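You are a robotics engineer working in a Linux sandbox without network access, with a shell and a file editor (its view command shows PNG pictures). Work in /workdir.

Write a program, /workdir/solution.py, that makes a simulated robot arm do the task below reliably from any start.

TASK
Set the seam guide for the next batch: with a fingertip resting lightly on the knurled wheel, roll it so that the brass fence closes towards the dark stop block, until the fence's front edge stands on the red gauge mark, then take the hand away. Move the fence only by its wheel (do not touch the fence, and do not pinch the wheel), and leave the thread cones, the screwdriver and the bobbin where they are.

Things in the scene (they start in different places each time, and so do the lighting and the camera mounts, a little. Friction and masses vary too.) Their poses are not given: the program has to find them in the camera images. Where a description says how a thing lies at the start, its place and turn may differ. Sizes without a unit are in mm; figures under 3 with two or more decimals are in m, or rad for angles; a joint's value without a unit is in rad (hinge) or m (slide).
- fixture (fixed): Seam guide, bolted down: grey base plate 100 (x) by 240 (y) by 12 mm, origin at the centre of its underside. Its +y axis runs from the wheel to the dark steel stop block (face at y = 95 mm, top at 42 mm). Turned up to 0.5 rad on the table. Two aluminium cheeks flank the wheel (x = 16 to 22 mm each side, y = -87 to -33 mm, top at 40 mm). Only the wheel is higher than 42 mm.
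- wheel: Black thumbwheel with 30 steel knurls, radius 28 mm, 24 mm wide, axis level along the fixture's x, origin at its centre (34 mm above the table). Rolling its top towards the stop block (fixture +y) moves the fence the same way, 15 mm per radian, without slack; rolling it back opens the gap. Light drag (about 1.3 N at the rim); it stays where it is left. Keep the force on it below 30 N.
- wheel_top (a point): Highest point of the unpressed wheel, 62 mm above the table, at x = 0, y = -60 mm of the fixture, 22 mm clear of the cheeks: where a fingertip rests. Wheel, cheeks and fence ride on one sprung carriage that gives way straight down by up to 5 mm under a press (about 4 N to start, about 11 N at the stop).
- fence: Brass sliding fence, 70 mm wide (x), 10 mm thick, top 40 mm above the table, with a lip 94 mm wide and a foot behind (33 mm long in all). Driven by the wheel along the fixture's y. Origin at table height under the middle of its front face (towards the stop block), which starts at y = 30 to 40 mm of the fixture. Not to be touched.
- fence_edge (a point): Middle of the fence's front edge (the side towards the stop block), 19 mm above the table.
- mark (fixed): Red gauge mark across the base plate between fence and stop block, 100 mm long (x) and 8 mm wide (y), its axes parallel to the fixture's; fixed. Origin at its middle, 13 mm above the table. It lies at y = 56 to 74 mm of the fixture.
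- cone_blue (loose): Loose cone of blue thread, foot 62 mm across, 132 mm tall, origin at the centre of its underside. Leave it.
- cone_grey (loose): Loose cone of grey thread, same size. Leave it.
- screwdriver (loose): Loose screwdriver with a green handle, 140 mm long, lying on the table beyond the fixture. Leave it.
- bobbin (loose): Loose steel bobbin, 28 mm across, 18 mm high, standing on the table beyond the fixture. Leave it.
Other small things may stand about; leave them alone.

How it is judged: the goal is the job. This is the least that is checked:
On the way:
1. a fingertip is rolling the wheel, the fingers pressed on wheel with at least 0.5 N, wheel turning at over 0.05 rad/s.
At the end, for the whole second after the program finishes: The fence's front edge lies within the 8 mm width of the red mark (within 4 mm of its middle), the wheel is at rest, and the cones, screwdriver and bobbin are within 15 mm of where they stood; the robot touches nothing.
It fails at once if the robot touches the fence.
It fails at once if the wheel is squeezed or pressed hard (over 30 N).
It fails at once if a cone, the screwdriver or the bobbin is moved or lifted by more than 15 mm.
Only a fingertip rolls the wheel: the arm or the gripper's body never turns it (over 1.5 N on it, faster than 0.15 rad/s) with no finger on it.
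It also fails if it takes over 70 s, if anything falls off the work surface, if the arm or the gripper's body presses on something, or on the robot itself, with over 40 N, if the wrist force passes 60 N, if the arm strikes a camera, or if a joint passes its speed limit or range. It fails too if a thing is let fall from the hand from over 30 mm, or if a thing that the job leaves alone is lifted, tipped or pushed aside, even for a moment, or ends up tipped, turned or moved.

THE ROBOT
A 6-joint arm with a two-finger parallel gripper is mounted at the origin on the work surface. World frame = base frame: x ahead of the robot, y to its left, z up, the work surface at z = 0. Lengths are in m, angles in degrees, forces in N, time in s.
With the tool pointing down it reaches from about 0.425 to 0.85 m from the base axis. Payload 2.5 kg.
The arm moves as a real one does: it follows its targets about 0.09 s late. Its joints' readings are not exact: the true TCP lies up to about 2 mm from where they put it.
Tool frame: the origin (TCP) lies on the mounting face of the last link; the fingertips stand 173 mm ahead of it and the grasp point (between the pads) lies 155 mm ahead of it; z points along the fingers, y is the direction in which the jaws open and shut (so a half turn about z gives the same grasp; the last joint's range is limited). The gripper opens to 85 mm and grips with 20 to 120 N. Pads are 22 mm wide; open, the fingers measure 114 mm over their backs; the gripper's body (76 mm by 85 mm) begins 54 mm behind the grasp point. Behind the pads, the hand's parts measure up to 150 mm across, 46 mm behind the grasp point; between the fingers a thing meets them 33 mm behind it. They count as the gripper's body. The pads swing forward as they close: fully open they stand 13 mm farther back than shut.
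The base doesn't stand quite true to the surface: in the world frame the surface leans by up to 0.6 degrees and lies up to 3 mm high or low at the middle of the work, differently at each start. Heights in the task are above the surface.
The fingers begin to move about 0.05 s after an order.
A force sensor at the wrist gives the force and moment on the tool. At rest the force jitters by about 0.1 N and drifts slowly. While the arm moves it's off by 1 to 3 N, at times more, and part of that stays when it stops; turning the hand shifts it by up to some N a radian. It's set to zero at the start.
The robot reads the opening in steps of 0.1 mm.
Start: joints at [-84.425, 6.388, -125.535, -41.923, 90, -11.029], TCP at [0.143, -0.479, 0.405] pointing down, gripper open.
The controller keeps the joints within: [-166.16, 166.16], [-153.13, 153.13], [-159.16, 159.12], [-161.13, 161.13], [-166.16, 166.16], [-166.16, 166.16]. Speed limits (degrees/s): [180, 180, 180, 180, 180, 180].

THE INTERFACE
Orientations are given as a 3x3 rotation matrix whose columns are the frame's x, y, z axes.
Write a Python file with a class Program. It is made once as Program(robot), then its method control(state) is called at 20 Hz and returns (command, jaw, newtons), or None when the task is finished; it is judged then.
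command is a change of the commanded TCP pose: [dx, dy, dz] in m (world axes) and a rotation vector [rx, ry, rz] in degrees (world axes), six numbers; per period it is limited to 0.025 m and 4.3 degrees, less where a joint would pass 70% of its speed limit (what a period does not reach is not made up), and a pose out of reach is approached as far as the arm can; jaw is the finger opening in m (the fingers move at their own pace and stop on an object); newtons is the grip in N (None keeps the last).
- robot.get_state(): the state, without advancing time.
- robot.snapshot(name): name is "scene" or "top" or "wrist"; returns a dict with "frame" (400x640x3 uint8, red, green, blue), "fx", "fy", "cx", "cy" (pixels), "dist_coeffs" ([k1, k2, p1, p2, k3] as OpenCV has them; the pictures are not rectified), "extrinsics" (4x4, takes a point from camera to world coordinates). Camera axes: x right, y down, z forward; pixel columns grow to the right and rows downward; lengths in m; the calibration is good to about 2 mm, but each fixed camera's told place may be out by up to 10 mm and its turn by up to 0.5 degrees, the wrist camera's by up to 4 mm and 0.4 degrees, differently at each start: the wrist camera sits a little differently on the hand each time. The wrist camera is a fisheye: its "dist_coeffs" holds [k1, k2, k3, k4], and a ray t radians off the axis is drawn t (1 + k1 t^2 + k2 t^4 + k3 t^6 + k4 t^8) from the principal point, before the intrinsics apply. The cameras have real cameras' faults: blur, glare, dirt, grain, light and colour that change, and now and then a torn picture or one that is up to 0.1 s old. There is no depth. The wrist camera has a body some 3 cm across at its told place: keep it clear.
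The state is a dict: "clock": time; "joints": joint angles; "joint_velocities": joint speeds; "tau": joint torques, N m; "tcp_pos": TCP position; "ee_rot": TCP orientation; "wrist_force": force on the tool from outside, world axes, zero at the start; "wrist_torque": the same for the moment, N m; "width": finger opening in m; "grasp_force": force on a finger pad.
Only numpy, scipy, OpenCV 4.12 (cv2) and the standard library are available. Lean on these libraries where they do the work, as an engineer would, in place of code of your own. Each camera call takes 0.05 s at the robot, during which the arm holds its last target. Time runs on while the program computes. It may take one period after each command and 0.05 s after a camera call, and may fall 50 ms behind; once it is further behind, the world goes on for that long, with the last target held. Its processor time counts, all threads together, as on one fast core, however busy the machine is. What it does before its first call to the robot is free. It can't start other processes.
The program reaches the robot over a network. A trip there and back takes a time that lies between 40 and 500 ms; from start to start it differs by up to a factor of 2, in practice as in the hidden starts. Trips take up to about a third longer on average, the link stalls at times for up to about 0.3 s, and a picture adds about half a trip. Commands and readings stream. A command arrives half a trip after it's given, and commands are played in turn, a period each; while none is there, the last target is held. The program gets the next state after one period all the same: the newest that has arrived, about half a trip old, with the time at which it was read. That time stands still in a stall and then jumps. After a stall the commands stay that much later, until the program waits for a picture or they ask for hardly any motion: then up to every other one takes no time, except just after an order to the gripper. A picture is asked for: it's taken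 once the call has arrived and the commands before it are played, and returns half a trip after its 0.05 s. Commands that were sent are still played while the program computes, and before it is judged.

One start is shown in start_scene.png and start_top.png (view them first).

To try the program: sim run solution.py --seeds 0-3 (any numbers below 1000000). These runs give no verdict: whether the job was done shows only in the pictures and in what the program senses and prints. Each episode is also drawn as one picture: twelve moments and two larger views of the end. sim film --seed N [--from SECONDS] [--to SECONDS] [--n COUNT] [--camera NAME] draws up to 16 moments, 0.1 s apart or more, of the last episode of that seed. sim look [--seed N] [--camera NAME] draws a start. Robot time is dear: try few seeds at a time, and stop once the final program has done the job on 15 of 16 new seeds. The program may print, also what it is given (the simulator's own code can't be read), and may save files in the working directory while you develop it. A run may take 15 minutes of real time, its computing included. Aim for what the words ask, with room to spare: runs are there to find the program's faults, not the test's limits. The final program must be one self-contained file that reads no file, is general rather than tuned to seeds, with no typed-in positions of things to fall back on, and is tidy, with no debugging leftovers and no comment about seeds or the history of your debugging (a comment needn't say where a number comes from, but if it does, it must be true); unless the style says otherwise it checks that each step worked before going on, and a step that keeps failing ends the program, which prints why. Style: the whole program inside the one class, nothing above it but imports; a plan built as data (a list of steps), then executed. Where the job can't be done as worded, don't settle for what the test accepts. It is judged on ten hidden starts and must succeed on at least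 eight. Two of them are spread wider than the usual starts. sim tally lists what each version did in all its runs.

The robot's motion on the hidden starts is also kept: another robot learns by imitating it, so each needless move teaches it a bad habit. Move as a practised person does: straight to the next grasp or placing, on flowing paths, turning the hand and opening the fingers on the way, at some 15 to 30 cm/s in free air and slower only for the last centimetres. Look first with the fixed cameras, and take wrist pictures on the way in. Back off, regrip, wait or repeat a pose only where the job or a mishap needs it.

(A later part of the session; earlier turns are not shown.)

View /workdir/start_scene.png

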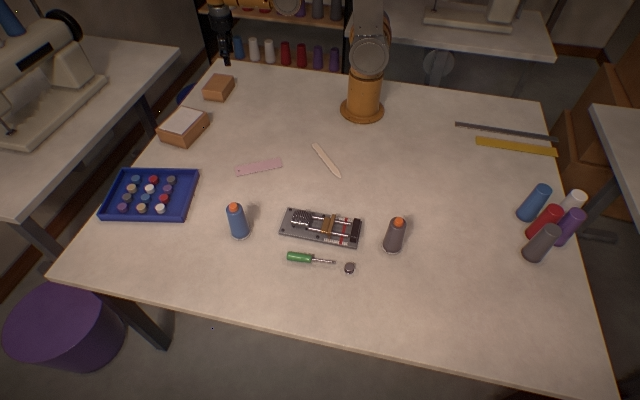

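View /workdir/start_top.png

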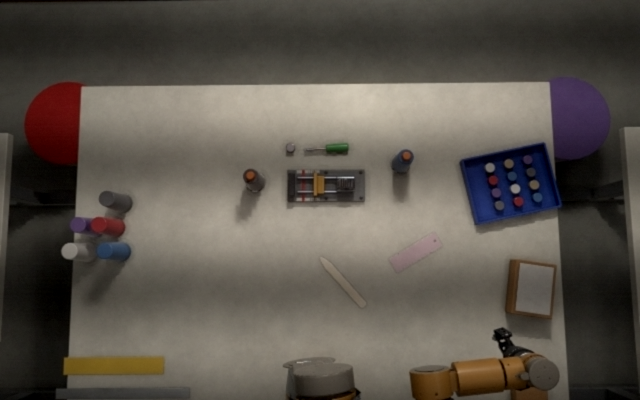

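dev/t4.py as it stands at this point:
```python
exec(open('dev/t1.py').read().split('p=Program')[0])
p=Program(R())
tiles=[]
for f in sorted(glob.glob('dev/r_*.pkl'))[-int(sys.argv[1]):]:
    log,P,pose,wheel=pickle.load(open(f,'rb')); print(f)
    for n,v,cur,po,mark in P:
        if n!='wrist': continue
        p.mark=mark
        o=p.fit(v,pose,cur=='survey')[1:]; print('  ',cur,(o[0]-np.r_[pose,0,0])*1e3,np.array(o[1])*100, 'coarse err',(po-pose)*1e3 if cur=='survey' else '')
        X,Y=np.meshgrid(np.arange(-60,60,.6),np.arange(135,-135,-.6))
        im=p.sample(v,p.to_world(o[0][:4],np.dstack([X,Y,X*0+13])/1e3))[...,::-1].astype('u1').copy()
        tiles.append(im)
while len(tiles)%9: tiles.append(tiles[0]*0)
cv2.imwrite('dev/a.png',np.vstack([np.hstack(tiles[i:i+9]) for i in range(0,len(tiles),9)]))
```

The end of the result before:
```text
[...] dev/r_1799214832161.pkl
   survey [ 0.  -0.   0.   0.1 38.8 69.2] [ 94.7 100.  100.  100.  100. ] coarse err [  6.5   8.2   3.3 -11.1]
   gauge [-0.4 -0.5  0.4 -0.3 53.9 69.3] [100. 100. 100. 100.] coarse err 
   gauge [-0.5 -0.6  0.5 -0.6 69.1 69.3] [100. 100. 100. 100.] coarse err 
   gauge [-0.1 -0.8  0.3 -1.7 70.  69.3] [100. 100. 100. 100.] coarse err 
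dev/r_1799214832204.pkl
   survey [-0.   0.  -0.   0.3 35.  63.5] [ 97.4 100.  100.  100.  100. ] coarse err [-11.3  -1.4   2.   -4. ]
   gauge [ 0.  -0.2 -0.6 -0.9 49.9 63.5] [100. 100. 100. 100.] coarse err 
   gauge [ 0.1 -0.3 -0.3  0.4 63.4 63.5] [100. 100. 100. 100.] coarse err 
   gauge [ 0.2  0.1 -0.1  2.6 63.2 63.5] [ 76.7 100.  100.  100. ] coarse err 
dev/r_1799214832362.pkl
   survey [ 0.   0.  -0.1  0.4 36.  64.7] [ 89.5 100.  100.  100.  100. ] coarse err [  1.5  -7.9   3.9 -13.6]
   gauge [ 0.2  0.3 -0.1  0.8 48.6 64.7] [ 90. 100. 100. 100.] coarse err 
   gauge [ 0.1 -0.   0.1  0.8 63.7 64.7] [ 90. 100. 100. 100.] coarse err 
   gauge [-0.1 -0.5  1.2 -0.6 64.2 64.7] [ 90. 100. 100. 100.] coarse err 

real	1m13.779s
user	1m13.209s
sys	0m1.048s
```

```bash
cd /workdir; python3 dev/mk.py; for s in 8 13 20; do sim run dev/dbg.py --seeds $s; done; python3 dev/t4.py 3; awk 'length>105{print FNR": "length}' solution.py; sed -n 1,260p solution.py
```

View /workdir/dev/a.png

```text
seed 8: stopped at 0.58 s: the program stopped with an error, or used up its computing time (0.58 s, 0.17 s of it while the program computed)
  peaks (forces smoothed over 0.04 s; joint_speed as a share of its limit): {'wrist_N': 0.28, 'joint_speed': 0.0}
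  printed:
    Traceback (most recent call last):
      File "/workdir/dev/dbg.py", line 539, in control
        s.log.append((s.cur,st,s.tip.copy(),s.rim_shift.copy(),s.free_force.copy()))
                                            ^^^^^^^^^^^^^^^^
    AttributeError: 'NoneType' object has no attribute 'copy'
1 run
seed 13: stopped at 0.60 s: the program stopped with an error, or used up its computing time (0.6 s, 0.2 s of it while the program computed)
  peaks (forces smoothed over 0.04 s; joint_speed as a share of its limit): {'wrist_N': 0.04, 'joint_speed': 0.0}
  printed:
    Traceback (most recent call last):
      File "/workdir/dev/dbg.py", line 539, in control
        s.log.append((s.cur,st,s.tip.copy(),s.rim_shift.copy(),s.free_force.copy()))
                                            ^^^^^^^^^^^^^^^^
    AttributeError: 'NoneType' object has no attribute 'copy'
1 run
seed 20: stopped at 0.82 s: the program stopped with an error, or used up its computing time (0.82 s, 0.22 s of it while the program computed)
  peaks (forces smoothed over 0.04 s; joint_speed as a share of its limit): {'wrist_N': 0.3, 'joint_speed': 0.0}
  printed:
    Traceback (most recent call last):
      File "/workdir/dev/dbg.py", line 539, in control
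        s.log.append((s.cur,st,s.tip.copy(),s.rim_shift.copy(),s.free_force.copy()))
                                            ^^^^^^^^^^^^^^^^
    AttributeError: 'NoneType' object has no attribute 'copy'
1 run
dev/r_1799214832161.pkl
   survey [ 0.  -0.   0.   0.1 38.8 69.2] [ 94.7 100.  100.  100.  100. ] coarse err [  6.5   8.2   3.3 -11.1]
   gauge [-0.4 -0.5  0.4 -0.3 53.9 69.3] [100. 100. 100. 100.] coarse err 
   gauge [-0.5 -0.6  0.5 -0.6 69.1 69.3] [100. 100. 100. 100.] coarse err 
   gauge [-0.1 -0.8  0.3 -1.7 70.  69.3] [100. 100. 100. 100.] coarse err 
dev/r_1799214832204.pkl
   survey [-0.   0.  -0.   0.3 35.  63.5] [ 97.4 100.  100.  100.  100. ] coarse err [-11.3  -1.4   2.   -4. ]
   gauge [ 0.  -0.2 -0.6 -0.9 49.9 63.5] [100. 100. 100. 100.] coarse err 
   gauge [ 0.1 -0.3 -0.3  0.4 63.4 63.5] [100. 100. 100. 100.] coarse err 
   gauge [ 0.2  0.1 -0.1  2.6 63.2 63.5] [ 76.7 100.  100.  100. ] coarse err 
dev/r_1799214832362.pkl
   survey [ 0.   0.  -0.1  0.4 36.  64.7] [ 89.5 100.  100.  100.  100. ] coarse err [  1.5  -7.9   3.9 -13.6]
   gauge [ 0.2  0.3 -0.1  0.8 48.6 64.7] [ 90. 100. 100. 100.] coarse err 
   gauge [ 0.1 -0.   0.1  0.8 63.7 64.7] [ 90. 100. 100. 100.] coarse err 
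   gauge [-0.1 -0.5  1.2 -0.6 64.2 64.7] [ 90. 100. 100. 100.] coarse err 
import cv2
import numpy as np
from scipy.interpolate import BPoly
from scipy.optimize import least_squares
from scipy.spatial.transform import Rotation


class Program:
    """Rolls the seam guide's wheel with the shut fingertips until the fence is on the mark.

    The fixed cameras find the fixture.  The wrist camera, carried on the fence's
    side of the hand, refines its pose and measures the gap from fence to mark.
    The wrist force tells how far the wheel's sprung carriage is pressed down, and
    so where the rim really is.

    Lengths are in m and angles in rad, except where marked mm.  A fixture pose is
    (x, y, z, yaw) in the world.  A stroke position is rim travel, zero with the
    fingertip centred on top of the wheel and positive towards the stop block.
    """

    UP = np.array([0.0, 0.0, 1.0])
    PERIOD = 0.05

    # Hand
    TIP_LENGTH = 0.173
    TIP_HALF_WIDTH = 0.008  # of the fingertip's flat end, along the stroke
    GRIP = 20.0
    LAST_JOINT_LIMIT = np.radians(158)
    WORKSPACE = ((0.25, 1.0), (-0.55, 0.55))

    # Fixture
    PLATE_TOP = 0.012
    WHEEL_Y = -0.060
    WHEEL_TOP = 0.062
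    WHEEL_RADIUS = 0.028
    RIM_PER_FENCE = 28 / 15
    SPRING_PRELOAD = 4.0
    SPRING_RATE = 1400.0
    FENCE_START = 0.035
    MARK_MIDWAY = 0.065
    EDGE_GROUPS = ("fixture", "fence's front", "fence's back", "fence's foot", "mark")

    # Motion
    TRAVEL_SPEED = 0.28
    NEAR_SPEED = 0.15
    ROLL_SPEED = 0.04
    CREEP_SPEED = 0.009
    TURN_SPEED = np.radians(70)
    HOVER = 0.05            # fingertip above the wheel for the first wrist picture
    AWAY = 0.11             # fingertip above the wheel at the end
    PRESS = 0.0025          # commanded depth below the unpressed rim
    MAX_LEAD = 0.004        # how far a descent may run ahead of the delayed readings
    STROKE_REACH = 0.026    # planned strokes stay within this stroke position
    STROKE_LIMIT = 0.031    # a correction may run on to this one

    # Checks
    WHEEL_DOUBT = (0.003, 0.0025)   # spread of the wheel's seen place: along, up
    TOUCH_FORCE = 2.5
    MAX_FORCE = 18.0
    GAP_AIM = 0.0018
    GAP_ACCEPT = 0.0025
    MAX_TRIES = 4
    MAX_STROKES = 7
    TIME_LIMIT = 60.0

    class StepFailed(Exception):
        """A step's own check did not pass."""

    def __init__(self, robot):
        cv2.setNumThreads(1)
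        self.robot = robot
        self.state = robot.get_state()
        self.tip = self.measured_tip()          # commanded fingertip position
        self.heading = np.arctan2(self.state["ee_rot"][1, 0], self.state["ee_rot"][0, 0])
        self.pose = None
        self.fence = self.FENCE_START
        self.mark = self.MARK_MIDWAY
        self.wheel = None                       # top of the wheel, as the camera saw it
        self.rim_shift = None                   # its correction by touch: along, up
        self.rim_cov = None
        self.free_force = np.zeros(3)
        self.contact = None                     # stroke position while on the wheel
        self.strokes = 0
        self.attempt = 0
        self.plan = [("locate",), ("reach",), ("survey",), ("decide",)]
        self.commands = self.execute()

    def control(self, state):
        self.state = state
        return next(self.commands, None)

    # ------------------------------------------------------------------ plan

    def execute(self):
        """Runs the plan; each entry names a step method and gives its arguments."""
        while self.plan:
            name, *args = self.plan.pop(0)
            for attempt in range(self.MAX_TRIES):
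                self.attempt = attempt
                try:
                    yield from getattr(self, name)(*args) or ()
                    break
                except self.StepFailed as failure:
                    print(f"{name}: {failure}")
            else:
                print(f"Stopped: step '{name}' keeps failing.")
                if self.contact is not None:
                    yield from self.withdraw()
                return

    def decide(self):
        """Extends the plan according to the gap that was last measured."""
        gap = self.mark - self.fence
        travel = gap * self.RIM_PER_FENCE
        touching = self.contact is not None
        if not touching and abs(gap) <= self.GAP_ACCEPT:
            print(f"Done: the fence is {1000 * gap:+.1f} mm from the middle of the mark.")
            return
        if abs(gap) <= self.GAP_AIM:
            steps = [("withdraw",)]
        elif self.strokes >= self.MAX_STROKES or self.state["clock"] > self.TIME_LIMIT:
            print(f"Stopped: {1000 * gap:+.1f} mm still to go after {self.strokes} strokes.")
            self.plan = [("withdraw",)] if touching else []
            return
        elif touching and abs(self.contact + travel) <= self.STROKE_LIMIT:
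            steps = [("roll", self.contact + travel)]
        else:
            half = self.half_stroke(travel)
            steps = [("touch", -half), ("roll", half)]
        self.plan += steps + [("gauge",), ("decide",)]

    def half_stroke(self, travel):
        """Half of one of the fewest equal strokes that make up this rim travel."""
        return travel / np.ceil(abs(travel) / (2 * self.STROKE_REACH)) / 2

    # ----------------------------------------------------------------- steps

    def locate(self):
        """Finds the fixture roughly with the two fixed cameras."""
        middle = np.r_[np.mean(self.WORKSPACE, axis=1), 0.0, 0.0]
        extent = np.ptp(self.WORKSPACE, axis=1) / 2
        yaws = np.radians(np.arange(-44, 45, 4))
        found = [self.match(self.picture(name), middle, extent, yaws) for name in ("top", "scene")]
        (score, pose), (_, other) = sorted(found, key=lambda item: -item[0])
        if np.linalg.norm(pose[:2] - other[:2]) < 0.05 and abs(pose[3] - other[3]) < 0.2:
            self.pose = (pose + other) / 2
        elif score > 0.6:
            self.pose = pose
        else:
            raise self.StepFailed("the fixed cameras do not agree on a fixture")

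    def reach(self):
        """Swings over the cones and down to above the wheel, shutting and turning the hand."""
        goal = self.to_world(self.pose, [0.0, self.WHEEL_Y - 0.02, self.WHEEL_TOP + self.HOVER])
        # The curve is laid out in cylinder coordinates to stay within the arm's reach.
        start, end = (np.array([np.hypot(*p[:2]), np.arctan2(p[1], p[0]), p[2]])
                      for p in (self.tip, goal))
        above = np.r_[end[:2], start[2]]
        radius, bearing, height = self.curve(start, (start + above) / 2, above, end).T
        path = np.c_[radius * np.cos(bearing), radius * np.sin(bearing), height]
        yield from self.follow(path, self.TRAVEL_SPEED, 0.7, self.heading_at(goal))
        yield from self.settle()

    def survey(self):
        """Measures fixture, fence and mark from above the wheel."""
        view = yield from self.wrist_picture()
        _, rough = self.match(view, self.pose, (0.12, 0.19), [self.pose[3]])
        starts = [rough + [0, 0, 0, turn] for turn in np.radians([0, -3, 3, -6, 6])]
        self.pose, self.fence, self.mark = self.measure(view, starts, surveying=True)
        self.wheel = self.to_world(self.pose, [0.0, self.WHEEL_Y, self.WHEEL_TOP])
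        self.rim_shift, self.rim_cov = np.zeros(2), np.diag(self.WHEEL_DOUBT) ** 2
        if self.state["width"] > 0.003:
            raise self.StepFailed("the fingers are not shut")
        if np.linalg.norm(self.measured_tip() - self.tip) > 0.03:
            raise self.StepFailed("the hand has not arrived above the wheel")
        self.tip = self.measured_tip()

    def touch(self, position):
        """Brings the fingertip down on the rim at a stroke position, feeling for contact."""
        if self.attempt > 0:
            if self.contact is not None:
                yield from self.withdraw()
            yield from self.survey()
        along = self.rim_shift[0] + self.tip_offset(position)
        height, slope = self.rim_height(along)
        doubt = np.sqrt(slope @ self.rim_cov @ slope)
        gate = self.over_wheel(along, height + 0.002 + 2 * doubt)
        if self.contact is None:
            rise = self.UP * abs(self.tip[2] - gate[2]) / 2
            path, speed = self.curve(self.tip, gate + rise, gate), self.NEAR_SPEED
        else:
            crest = self.wheel[2] + self.rim_shift[1] + 0.016
            path = self.curve(self.tip, np.r_[self.tip[:2], crest], np.r_[gate[:2], crest], gate)
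            speed = self.NEAR_SPEED * 2 / 3
        self.contact = position
        yield from self.follow(path, speed, 0.4, self.heading_at(gate), self.CREEP_SPEED)
        floor = gate[2] - 0.007 - 4 * doubt
        while self.load()[2] < self.TOUCH_FORCE or self.measured_tip()[2] > gate[2] + 0.005:
            if self.tip[2] < floor:
                raise self.StepFailed("the wheel is not under the fingertip")
            lowest = min(self.measured_tip()[2], gate[2]) - self.MAX_LEAD
            drop = np.clip(self.tip[2] - lowest, 0.0, self.CREEP_SPEED * self.PERIOD)
            yield self.command(self.tip - self.UP * drop)
        self.feel_rim()

    def roll(self, end):
        """Strokes along the rim to a stroke position, keeping the carriage lightly pressed."""
        self.strokes += 1
        start = self.contact
        origin = self.along(self.tip) - self.tip_offset(start)
        for share in self.progress(abs(end - start) / self.ROLL_SPEED, 0.4):
            if np.linalg.norm(self.load()) > self.MAX_FORCE:
                yield from self.follow(self.curve(self.tip, self.tip + 0.004 * self.UP),
                                       self.ROLL_SPEED, 0.1)
                raise self.StepFailed("too much force on the wheel")
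            self.feel_rim()
            self.contact = start + share * (end - start)
            along = origin + self.tip_offset(self.contact)
            height = self.rim_height(along)[0]
            depth = self.rim_height(self.along(self.tip))[0] - (self.tip[2] - self.wheel[2])
            depth += np.clip(self.PRESS - depth, -0.001, 0.0005)
            yield self.command(self.over_wheel(along, height - depth))
        self.contact += origin - self.rim_shift[0]      # the wheel's place is now better known
        yield from self.settle()

    def gauge(self):
        """Measures where the fence now stands."""
        view = yield from self.wrist_picture()
        _, self.fence, _ = self.measure(view, [self.pose], surveying=False)

    def withdraw(self):
        """Lifts the hand straight off the wheel."""
        goal = np.r_[self.tip[:2], self.wheel[2] + self.AWAY]
        yield from self.follow(self.curve(self.tip, goal), self.NEAR_SPEED * 4 / 3, 0.5)
        self.contact = None
        yield from self.settle()

    def wrist_picture(self):
        """Takes a wrist picture, from a new viewpoint if two from here have been no use."""
        if self.attempt >= 2:
            if self.contact is not None:
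                yield from self.withdraw()
            else:
                aside = self.axes(self.pose) @ [-0.02, 0.01, 0.02]
                yield from self.follow(self.curve(self.tip, self.tip + aside), self.NEAR_SPEED, 0.3)
                yield from self.settle()
        view = self.picture("wrist")
        self.state = self.robot.get_state()
        if self.contact is None:
            self.free_force = self.state["wrist_force"].copy()
        return view

    # ---------------------------------------------------------------- motion

    def measured_tip(self):
        return self.state["tcp_pos"] + self.TIP_LENGTH * self.state["ee_rot"][:, 2]

    def heading_at(self, goal):
        """Heading of tool x along the fixture's y, as near as the last joint allows."""
        here = self.state["tcp_pos"]
```

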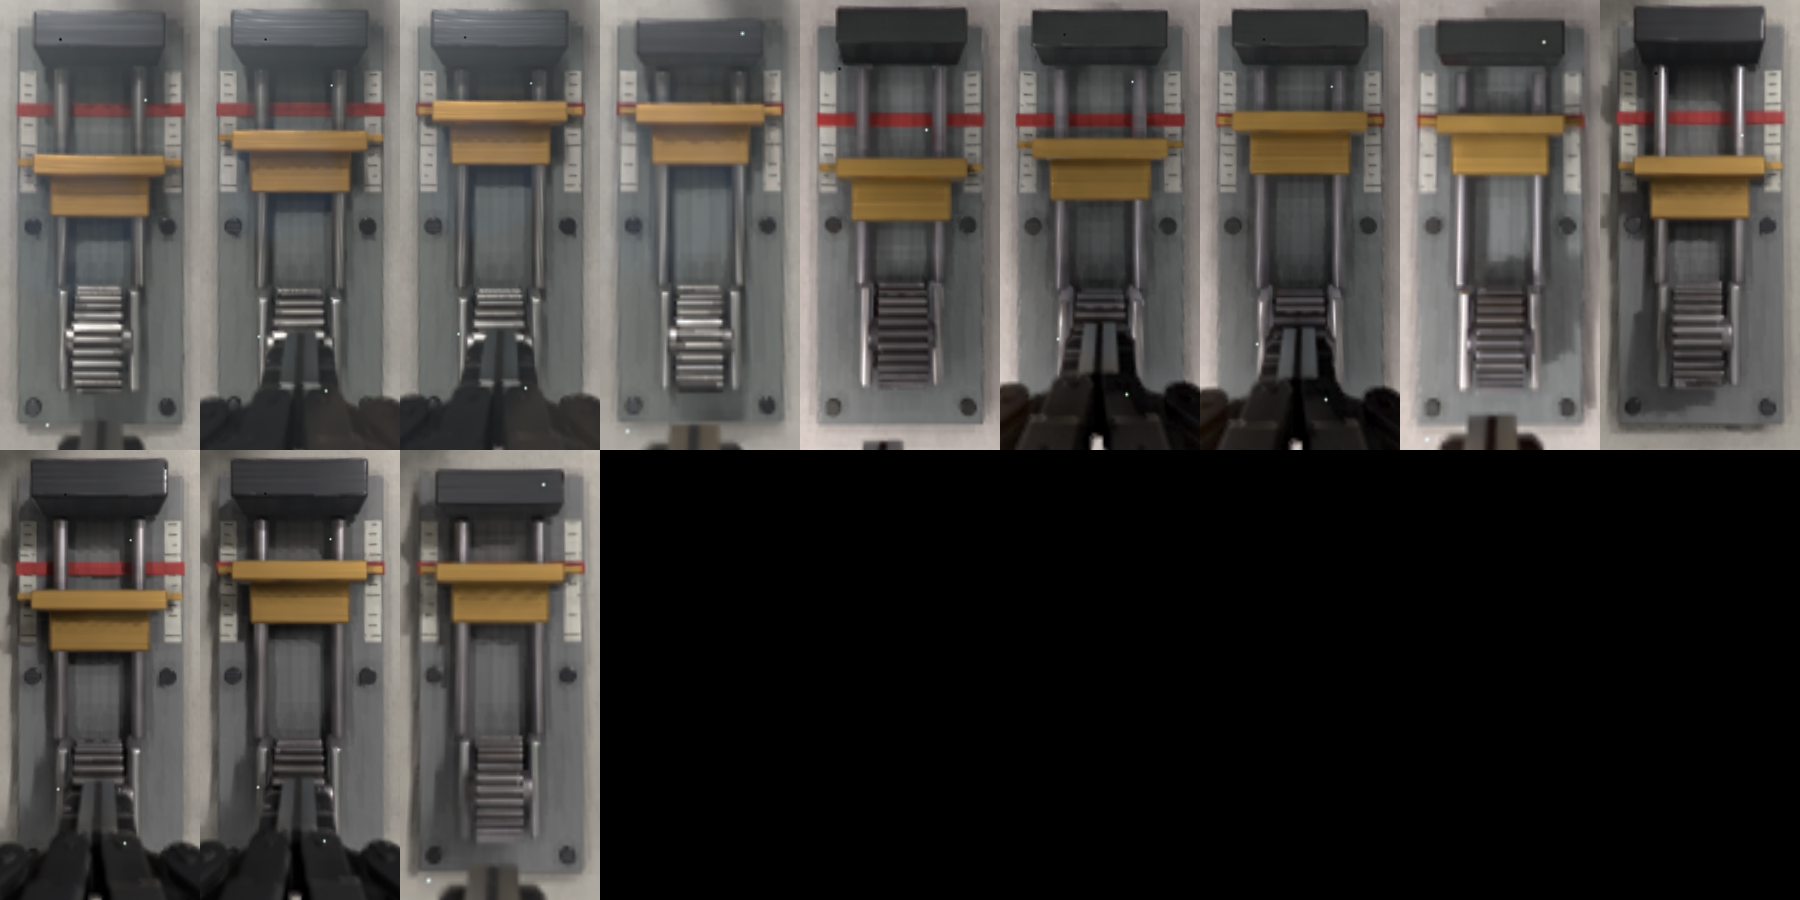

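```bash
cd /workdir; python3 - <<'E'
s=open('solution.py').read()
a=s.index("        while self.load()[2] < self.TOUCH_FORCE"); b=s.index("    def roll(")
s=s[:a]+'''        for _ in range(int(self.TOUCH_TIME / self.PERIOD)):
            # Readings come late: a load counts only once they show the fingertip at the gate.
            miss = self.measured_tip() - gate
            if self.load()[2] > self.TOUCH_FORCE and max(np.hypot(*miss[:2]), miss[2]) < 0.006:
                self.feel_rim()
                return
            lowest = max(gate[2] + min(miss[2], 0.0) - self.MAX_LEAD, floor)
            drop = np.clip(self.tip[2] - lowest, 0.0, self.CREEP_SPEED * self.PERIOD)
            yield self.command(self.tip - self.UP * drop)
        raise self.StepFailed("the wheel is not under the fingertip")

'''+s[b:]
s=s.replace("    MAX_FORCE = 18.0\n","    TOUCH_TIME = 4.5\n    MAX_FORCE = 18.0\n")
open('solution.py','w').write(s)
E
sed -i 's/s.rim_shift.copy()/np.copy(s.rim_shift)/' dev/mk.py; python3 dev/mk.py; sim run dev/dbg.py --seeds 8 | tee dev/o.txt; grep -q Done dev/o.txt && for s in 13 20; do sim run dev/dbg.py --seeds $s; done; python3 dev/t4.py 3
```

View /workdir/dev/a.png

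```text
seed 8: ran (13.72 s, 0.44 s of it while the program computed)
  peaks (forces smoothed over 0.04 s; joint_speed as a share of its limit): {'wrist_N': 11.26, 'joint_speed': 0.23}
  printed:
    Done: the fence is +0.4 mm from the middle of the mark.
    1799215155848 locate@0.0 reach@0.0 survey@4.3 [f 32.0 m 63.8 z -1.4] decide@4.6 touch -15@4.6 roll 15@6.4 gauge@7.7 [f 46.7 m 63.8 z -0.8] decide@7.9 touch -16@7.9 roll 16@9.3 gauge@10.7 [f 63.4 m 63.8 z -1.1] decide@10.9 withdraw@10.9 gauge@12.2 [f 63.4 m 63.8 z -2.7] decide@12.4
    pose [493. 145.  -1. 287.] shift [0.1 0.7] j6 -106
    touch Fz min -1.2 mean 0.7 max 6.7, |F| max 7.7; roll Fz min 2.8 mean 7.3 max 8.9, |F| max 11.2; 
seed 8 drawn, picture: /workdir/pics/film_14_8.png
1 run
seed 13: ran (14.45 s, 0.46 s of it while the program computed)
  peaks (forces smoothed over 0.04 s; joint_speed as a share of its limit): {'wrist_N': 9.48, 'joint_speed': 0.18}
  printed:
    Done: the fence is -0.6 mm from the middle of the mark.
    1799215168448 locate@0.0 reach@0.0 survey@4.7 [f 39.7 m 73.6 z 1.5] decide@4.9 touch -16@4.9 roll 16@7.0 gauge@8.3 [f 56.9 m 73.6 z 0.9] decide@8.6 touch -16@8.6 roll 16@10.1 gauge@11.4 [f 73.8 m 73.6 z 1.5] decide@11.6 withdraw@11.6 gauge@12.9 [f 74.1 m 73.6 z 0.2] decide@13.1
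    pose [ 610.  200.    2. -237.] shift [-0.7 -1.6] j6 -71
    touch Fz min -1.4 mean 0.8 max 5.3, |F| max 5.4; roll Fz min 4.4 mean 6.1 max 7.4, |F| max 10.1; 
seed 13 drawn, picture: /workdir/pics/film_15_13.png
1 run
seed 20: ran (11.37 s, 0.57 s of it while the program computed)
  peaks (forces smoothed over 0.04 s; joint_speed as a share of its limit): {'wrist_N': 10.07, 'joint_speed': 0.29}
  printed:
    Done: the fence is +0.1 mm from the middle of the mark.
    1799215181108 locate@0.0 reach@0.0 survey@4.3 [f 36.9 m 58.2 z -0.5] decide@4.6 touch -20@4.6 roll 20@6.6 gauge@8.1 [f 58.4 m 58.2 z -0.5] decide@8.4 withdraw@8.4 gauge@9.7 [f 58.1 m 58.2 z -1.1] decide@10.0
    pose [465.  97.  -0.  26.] shift [0.4 0.1] j6 -96
    touch Fz min -1.1 mean 0.3 max 1.9, |F| max 2.3; roll Fz min 3.6 mean 7.5 max 9.2, |F| max 10.5; 
seed 20 drawn, picture: /workdir/pics/film_16_20.png
1 run
dev/r_1799215155848.pkl
   survey [-0.1 -0.   0.1  0.1 32.  63.7] [ 94.7 100.  100.  100.  100. ] coarse err [ 8.9 -2.8  1.4 -8.2]
   gauge [-0.4 -0.2  0.6 -0.4 46.7 63.8] [ 96.7 100.  100.  100. ] coarse err 
   gauge [-0.3 -0.2  0.3 -0.4 63.4 63.8] [100. 100. 100. 100.] coarse err 
   gauge [-0.1  0.2 -1.4  1.6 63.4 63.8] [ 93.3 100.  100.  100. ] coarse err 
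dev/r_1799215168448.pkl
   survey [-0.1 -0.   0.   0.1 39.7 73.6] [ 97.4 100.  100.  100.  100. ] coarse err [ 2.7  5.  -1.5 27.3]
   gauge [-0.4 -0.5 -0.6 -0.8 56.9 73.6] [ 96.7 100.  100.  100. ] coarse err 
   gauge [-0.4 -0.6 -0.  -0.1 73.8 73.6] [100. 100. 100. 100.] coarse err 
   gauge [ 0.3  0.1 -1.3 -1.5 74.1 73.6] [ 93.3 100.  100.  100. ] coarse err 
dev/r_1799215181108.pkl
   survey [ 0.1 -0.   0.1  1.2 36.8 58. ] [ 89.5 100.  100.  100.  100. ] coarse err [ 2.7 -5.8  0.5 43.3]
   gauge [ 0.1  0.2  0.   0.2 58.4 58.2] [ 93.3 100.  100.  100. ] coarse err 
   gauge [-0.2  0.2 -0.7 -0.9 58.1 58.2] [ 83.3 100.  100.  100. ] coarse err
```

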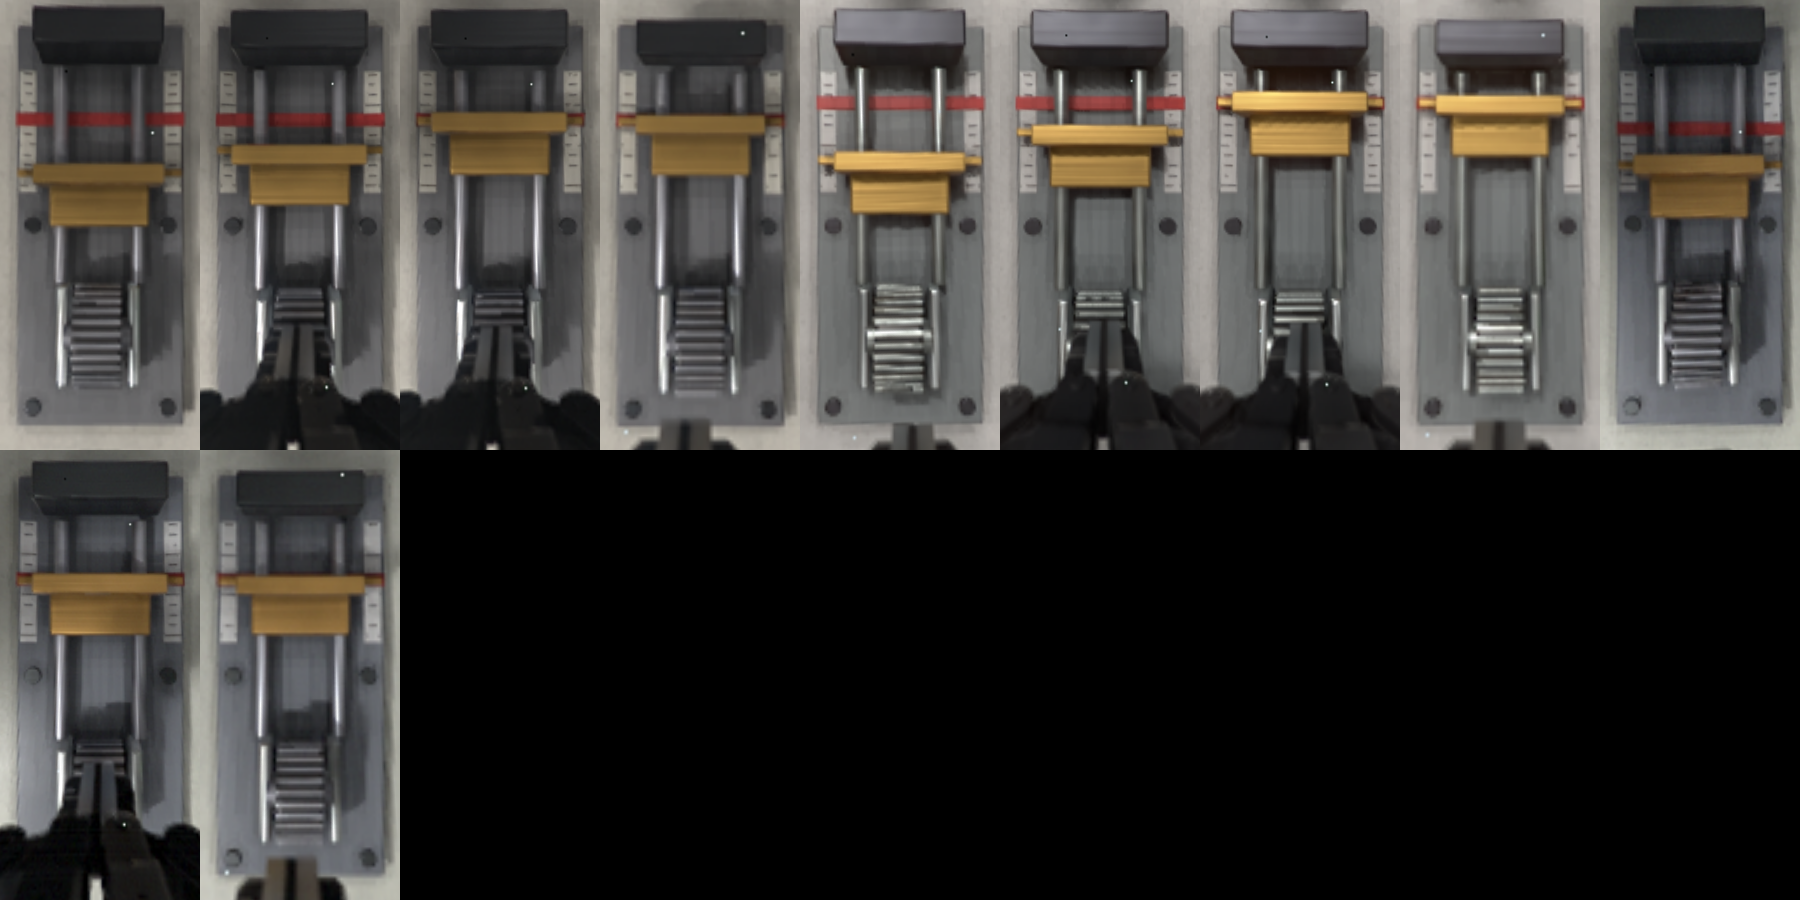

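```bash
cd /workdir; sim run solution.py --seeds 1000-1007
```

```text
seed 1000: ran (13.18 s, 0.53 s of it while the program computed)
  peaks (forces smoothed over 0.04 s; joint_speed as a share of its limit): {'wrist_N': 10.1, 'joint_speed': 0.26}
  printed:
    gauge: the fence's front is not clear in the wrist picture
    gauge: the fence's back is not clear in the wrist picture
    gauge: the fence's back is not clear in the wrist picture
    Done: the fence is -1.1 mm from the middle of the mark.
seed 1001: ran (12.02 s, 0.52 s of it while the program computed)
  peaks (forces smoothed over 0.04 s; joint_speed as a share of its limit): {'wrist_N': 8.98, 'joint_speed': 0.3}
  printed:
    Done: the fence is +0.8 mm from the middle of the mark.
seed 1002: ran (13.95 s, 0.53 s of it while the program computed)
  peaks (forces smoothed over 0.04 s; joint_speed as a share of its limit): {'wrist_N': 10.72, 'joint_speed': 0.28}
  printed:
    Done: the fence is +0.3 mm from the middle of the mark.
seed 1003: ran (13.52 s, 0.55 s of it while the program computed)
  peaks (forces smoothed over 0.04 s; joint_speed as a share of its limit): {'wrist_N': 9.77, 'joint_speed': 0.27}
  printed:
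    Done: the fence is -0.3 mm from the middle of the mark.
seed 1004: ran (13.79 s, 0.53 s of it while the program computed)
  peaks (forces smoothed over 0.04 s; joint_speed as a share of its limit): {'wrist_N': 10.42, 'joint_speed': 0.29}
  printed:
    Done: the fence is -0.2 mm from the middle of the mark.
seed 1005: ran (14.88 s, 0.58 s of it while the program computed)
  peaks (forces smoothed over 0.04 s; joint_speed as a share of its limit): {'wrist_N': 11.42, 'joint_speed': 0.25}
  printed:
    gauge: the fence's back is not clear in the wrist picture
    gauge: the fence's back is not clear in the wrist picture
    Done: the fence is -0.3 mm from the middle of the mark.
seed 1006: ran (14.82 s, 0.61 s of it while the program computed)
  peaks (forces smoothed over 0.04 s; joint_speed as a share of its limit): {'wrist_N': 10.03, 'joint_speed': 0.32}
  printed:
    gauge: the fence's back is not clear in the wrist picture
    gauge: the fence's back is not clear in the wrist picture
    gauge: the fence's back is not clear in the wrist picture
    gauge: the fence's back is not clear in the wrist picture
    Done: the fence is +1.5 mm from the middle of the mark.
seed 1007: ran (13.62 s, 0.48 s of it while the program computed)
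  peaks (forces smoothed over 0.04 s; joint_speed as a share of its limit): {'wrist_N': 10.49, 'joint_speed': 0.19}
  printed:
    Done: the fence is -0.2 mm from the middle of the mark.
seed 1000 drawn, picture: /workdir/pics/film_24_1000.png
seed 1001 drawn, picture: /workdir/pics/film_24_1001.png
seed 1002 drawn, picture: /workdir/pics/film_24_1002.png
seed 1003 drawn, picture: /workdir/pics/film_24_1003.png
seed 1004 drawn, picture: /workdir/pics/film_24_1004.png
seed 1005 drawn, picture: /workdir/pics/film_24_1005.png
seed 1006 drawn, picture: /workdir/pics/film_24_1006.png
seed 1007 drawn, picture: /workdir/pics/film_24_1007.png
8 run
```

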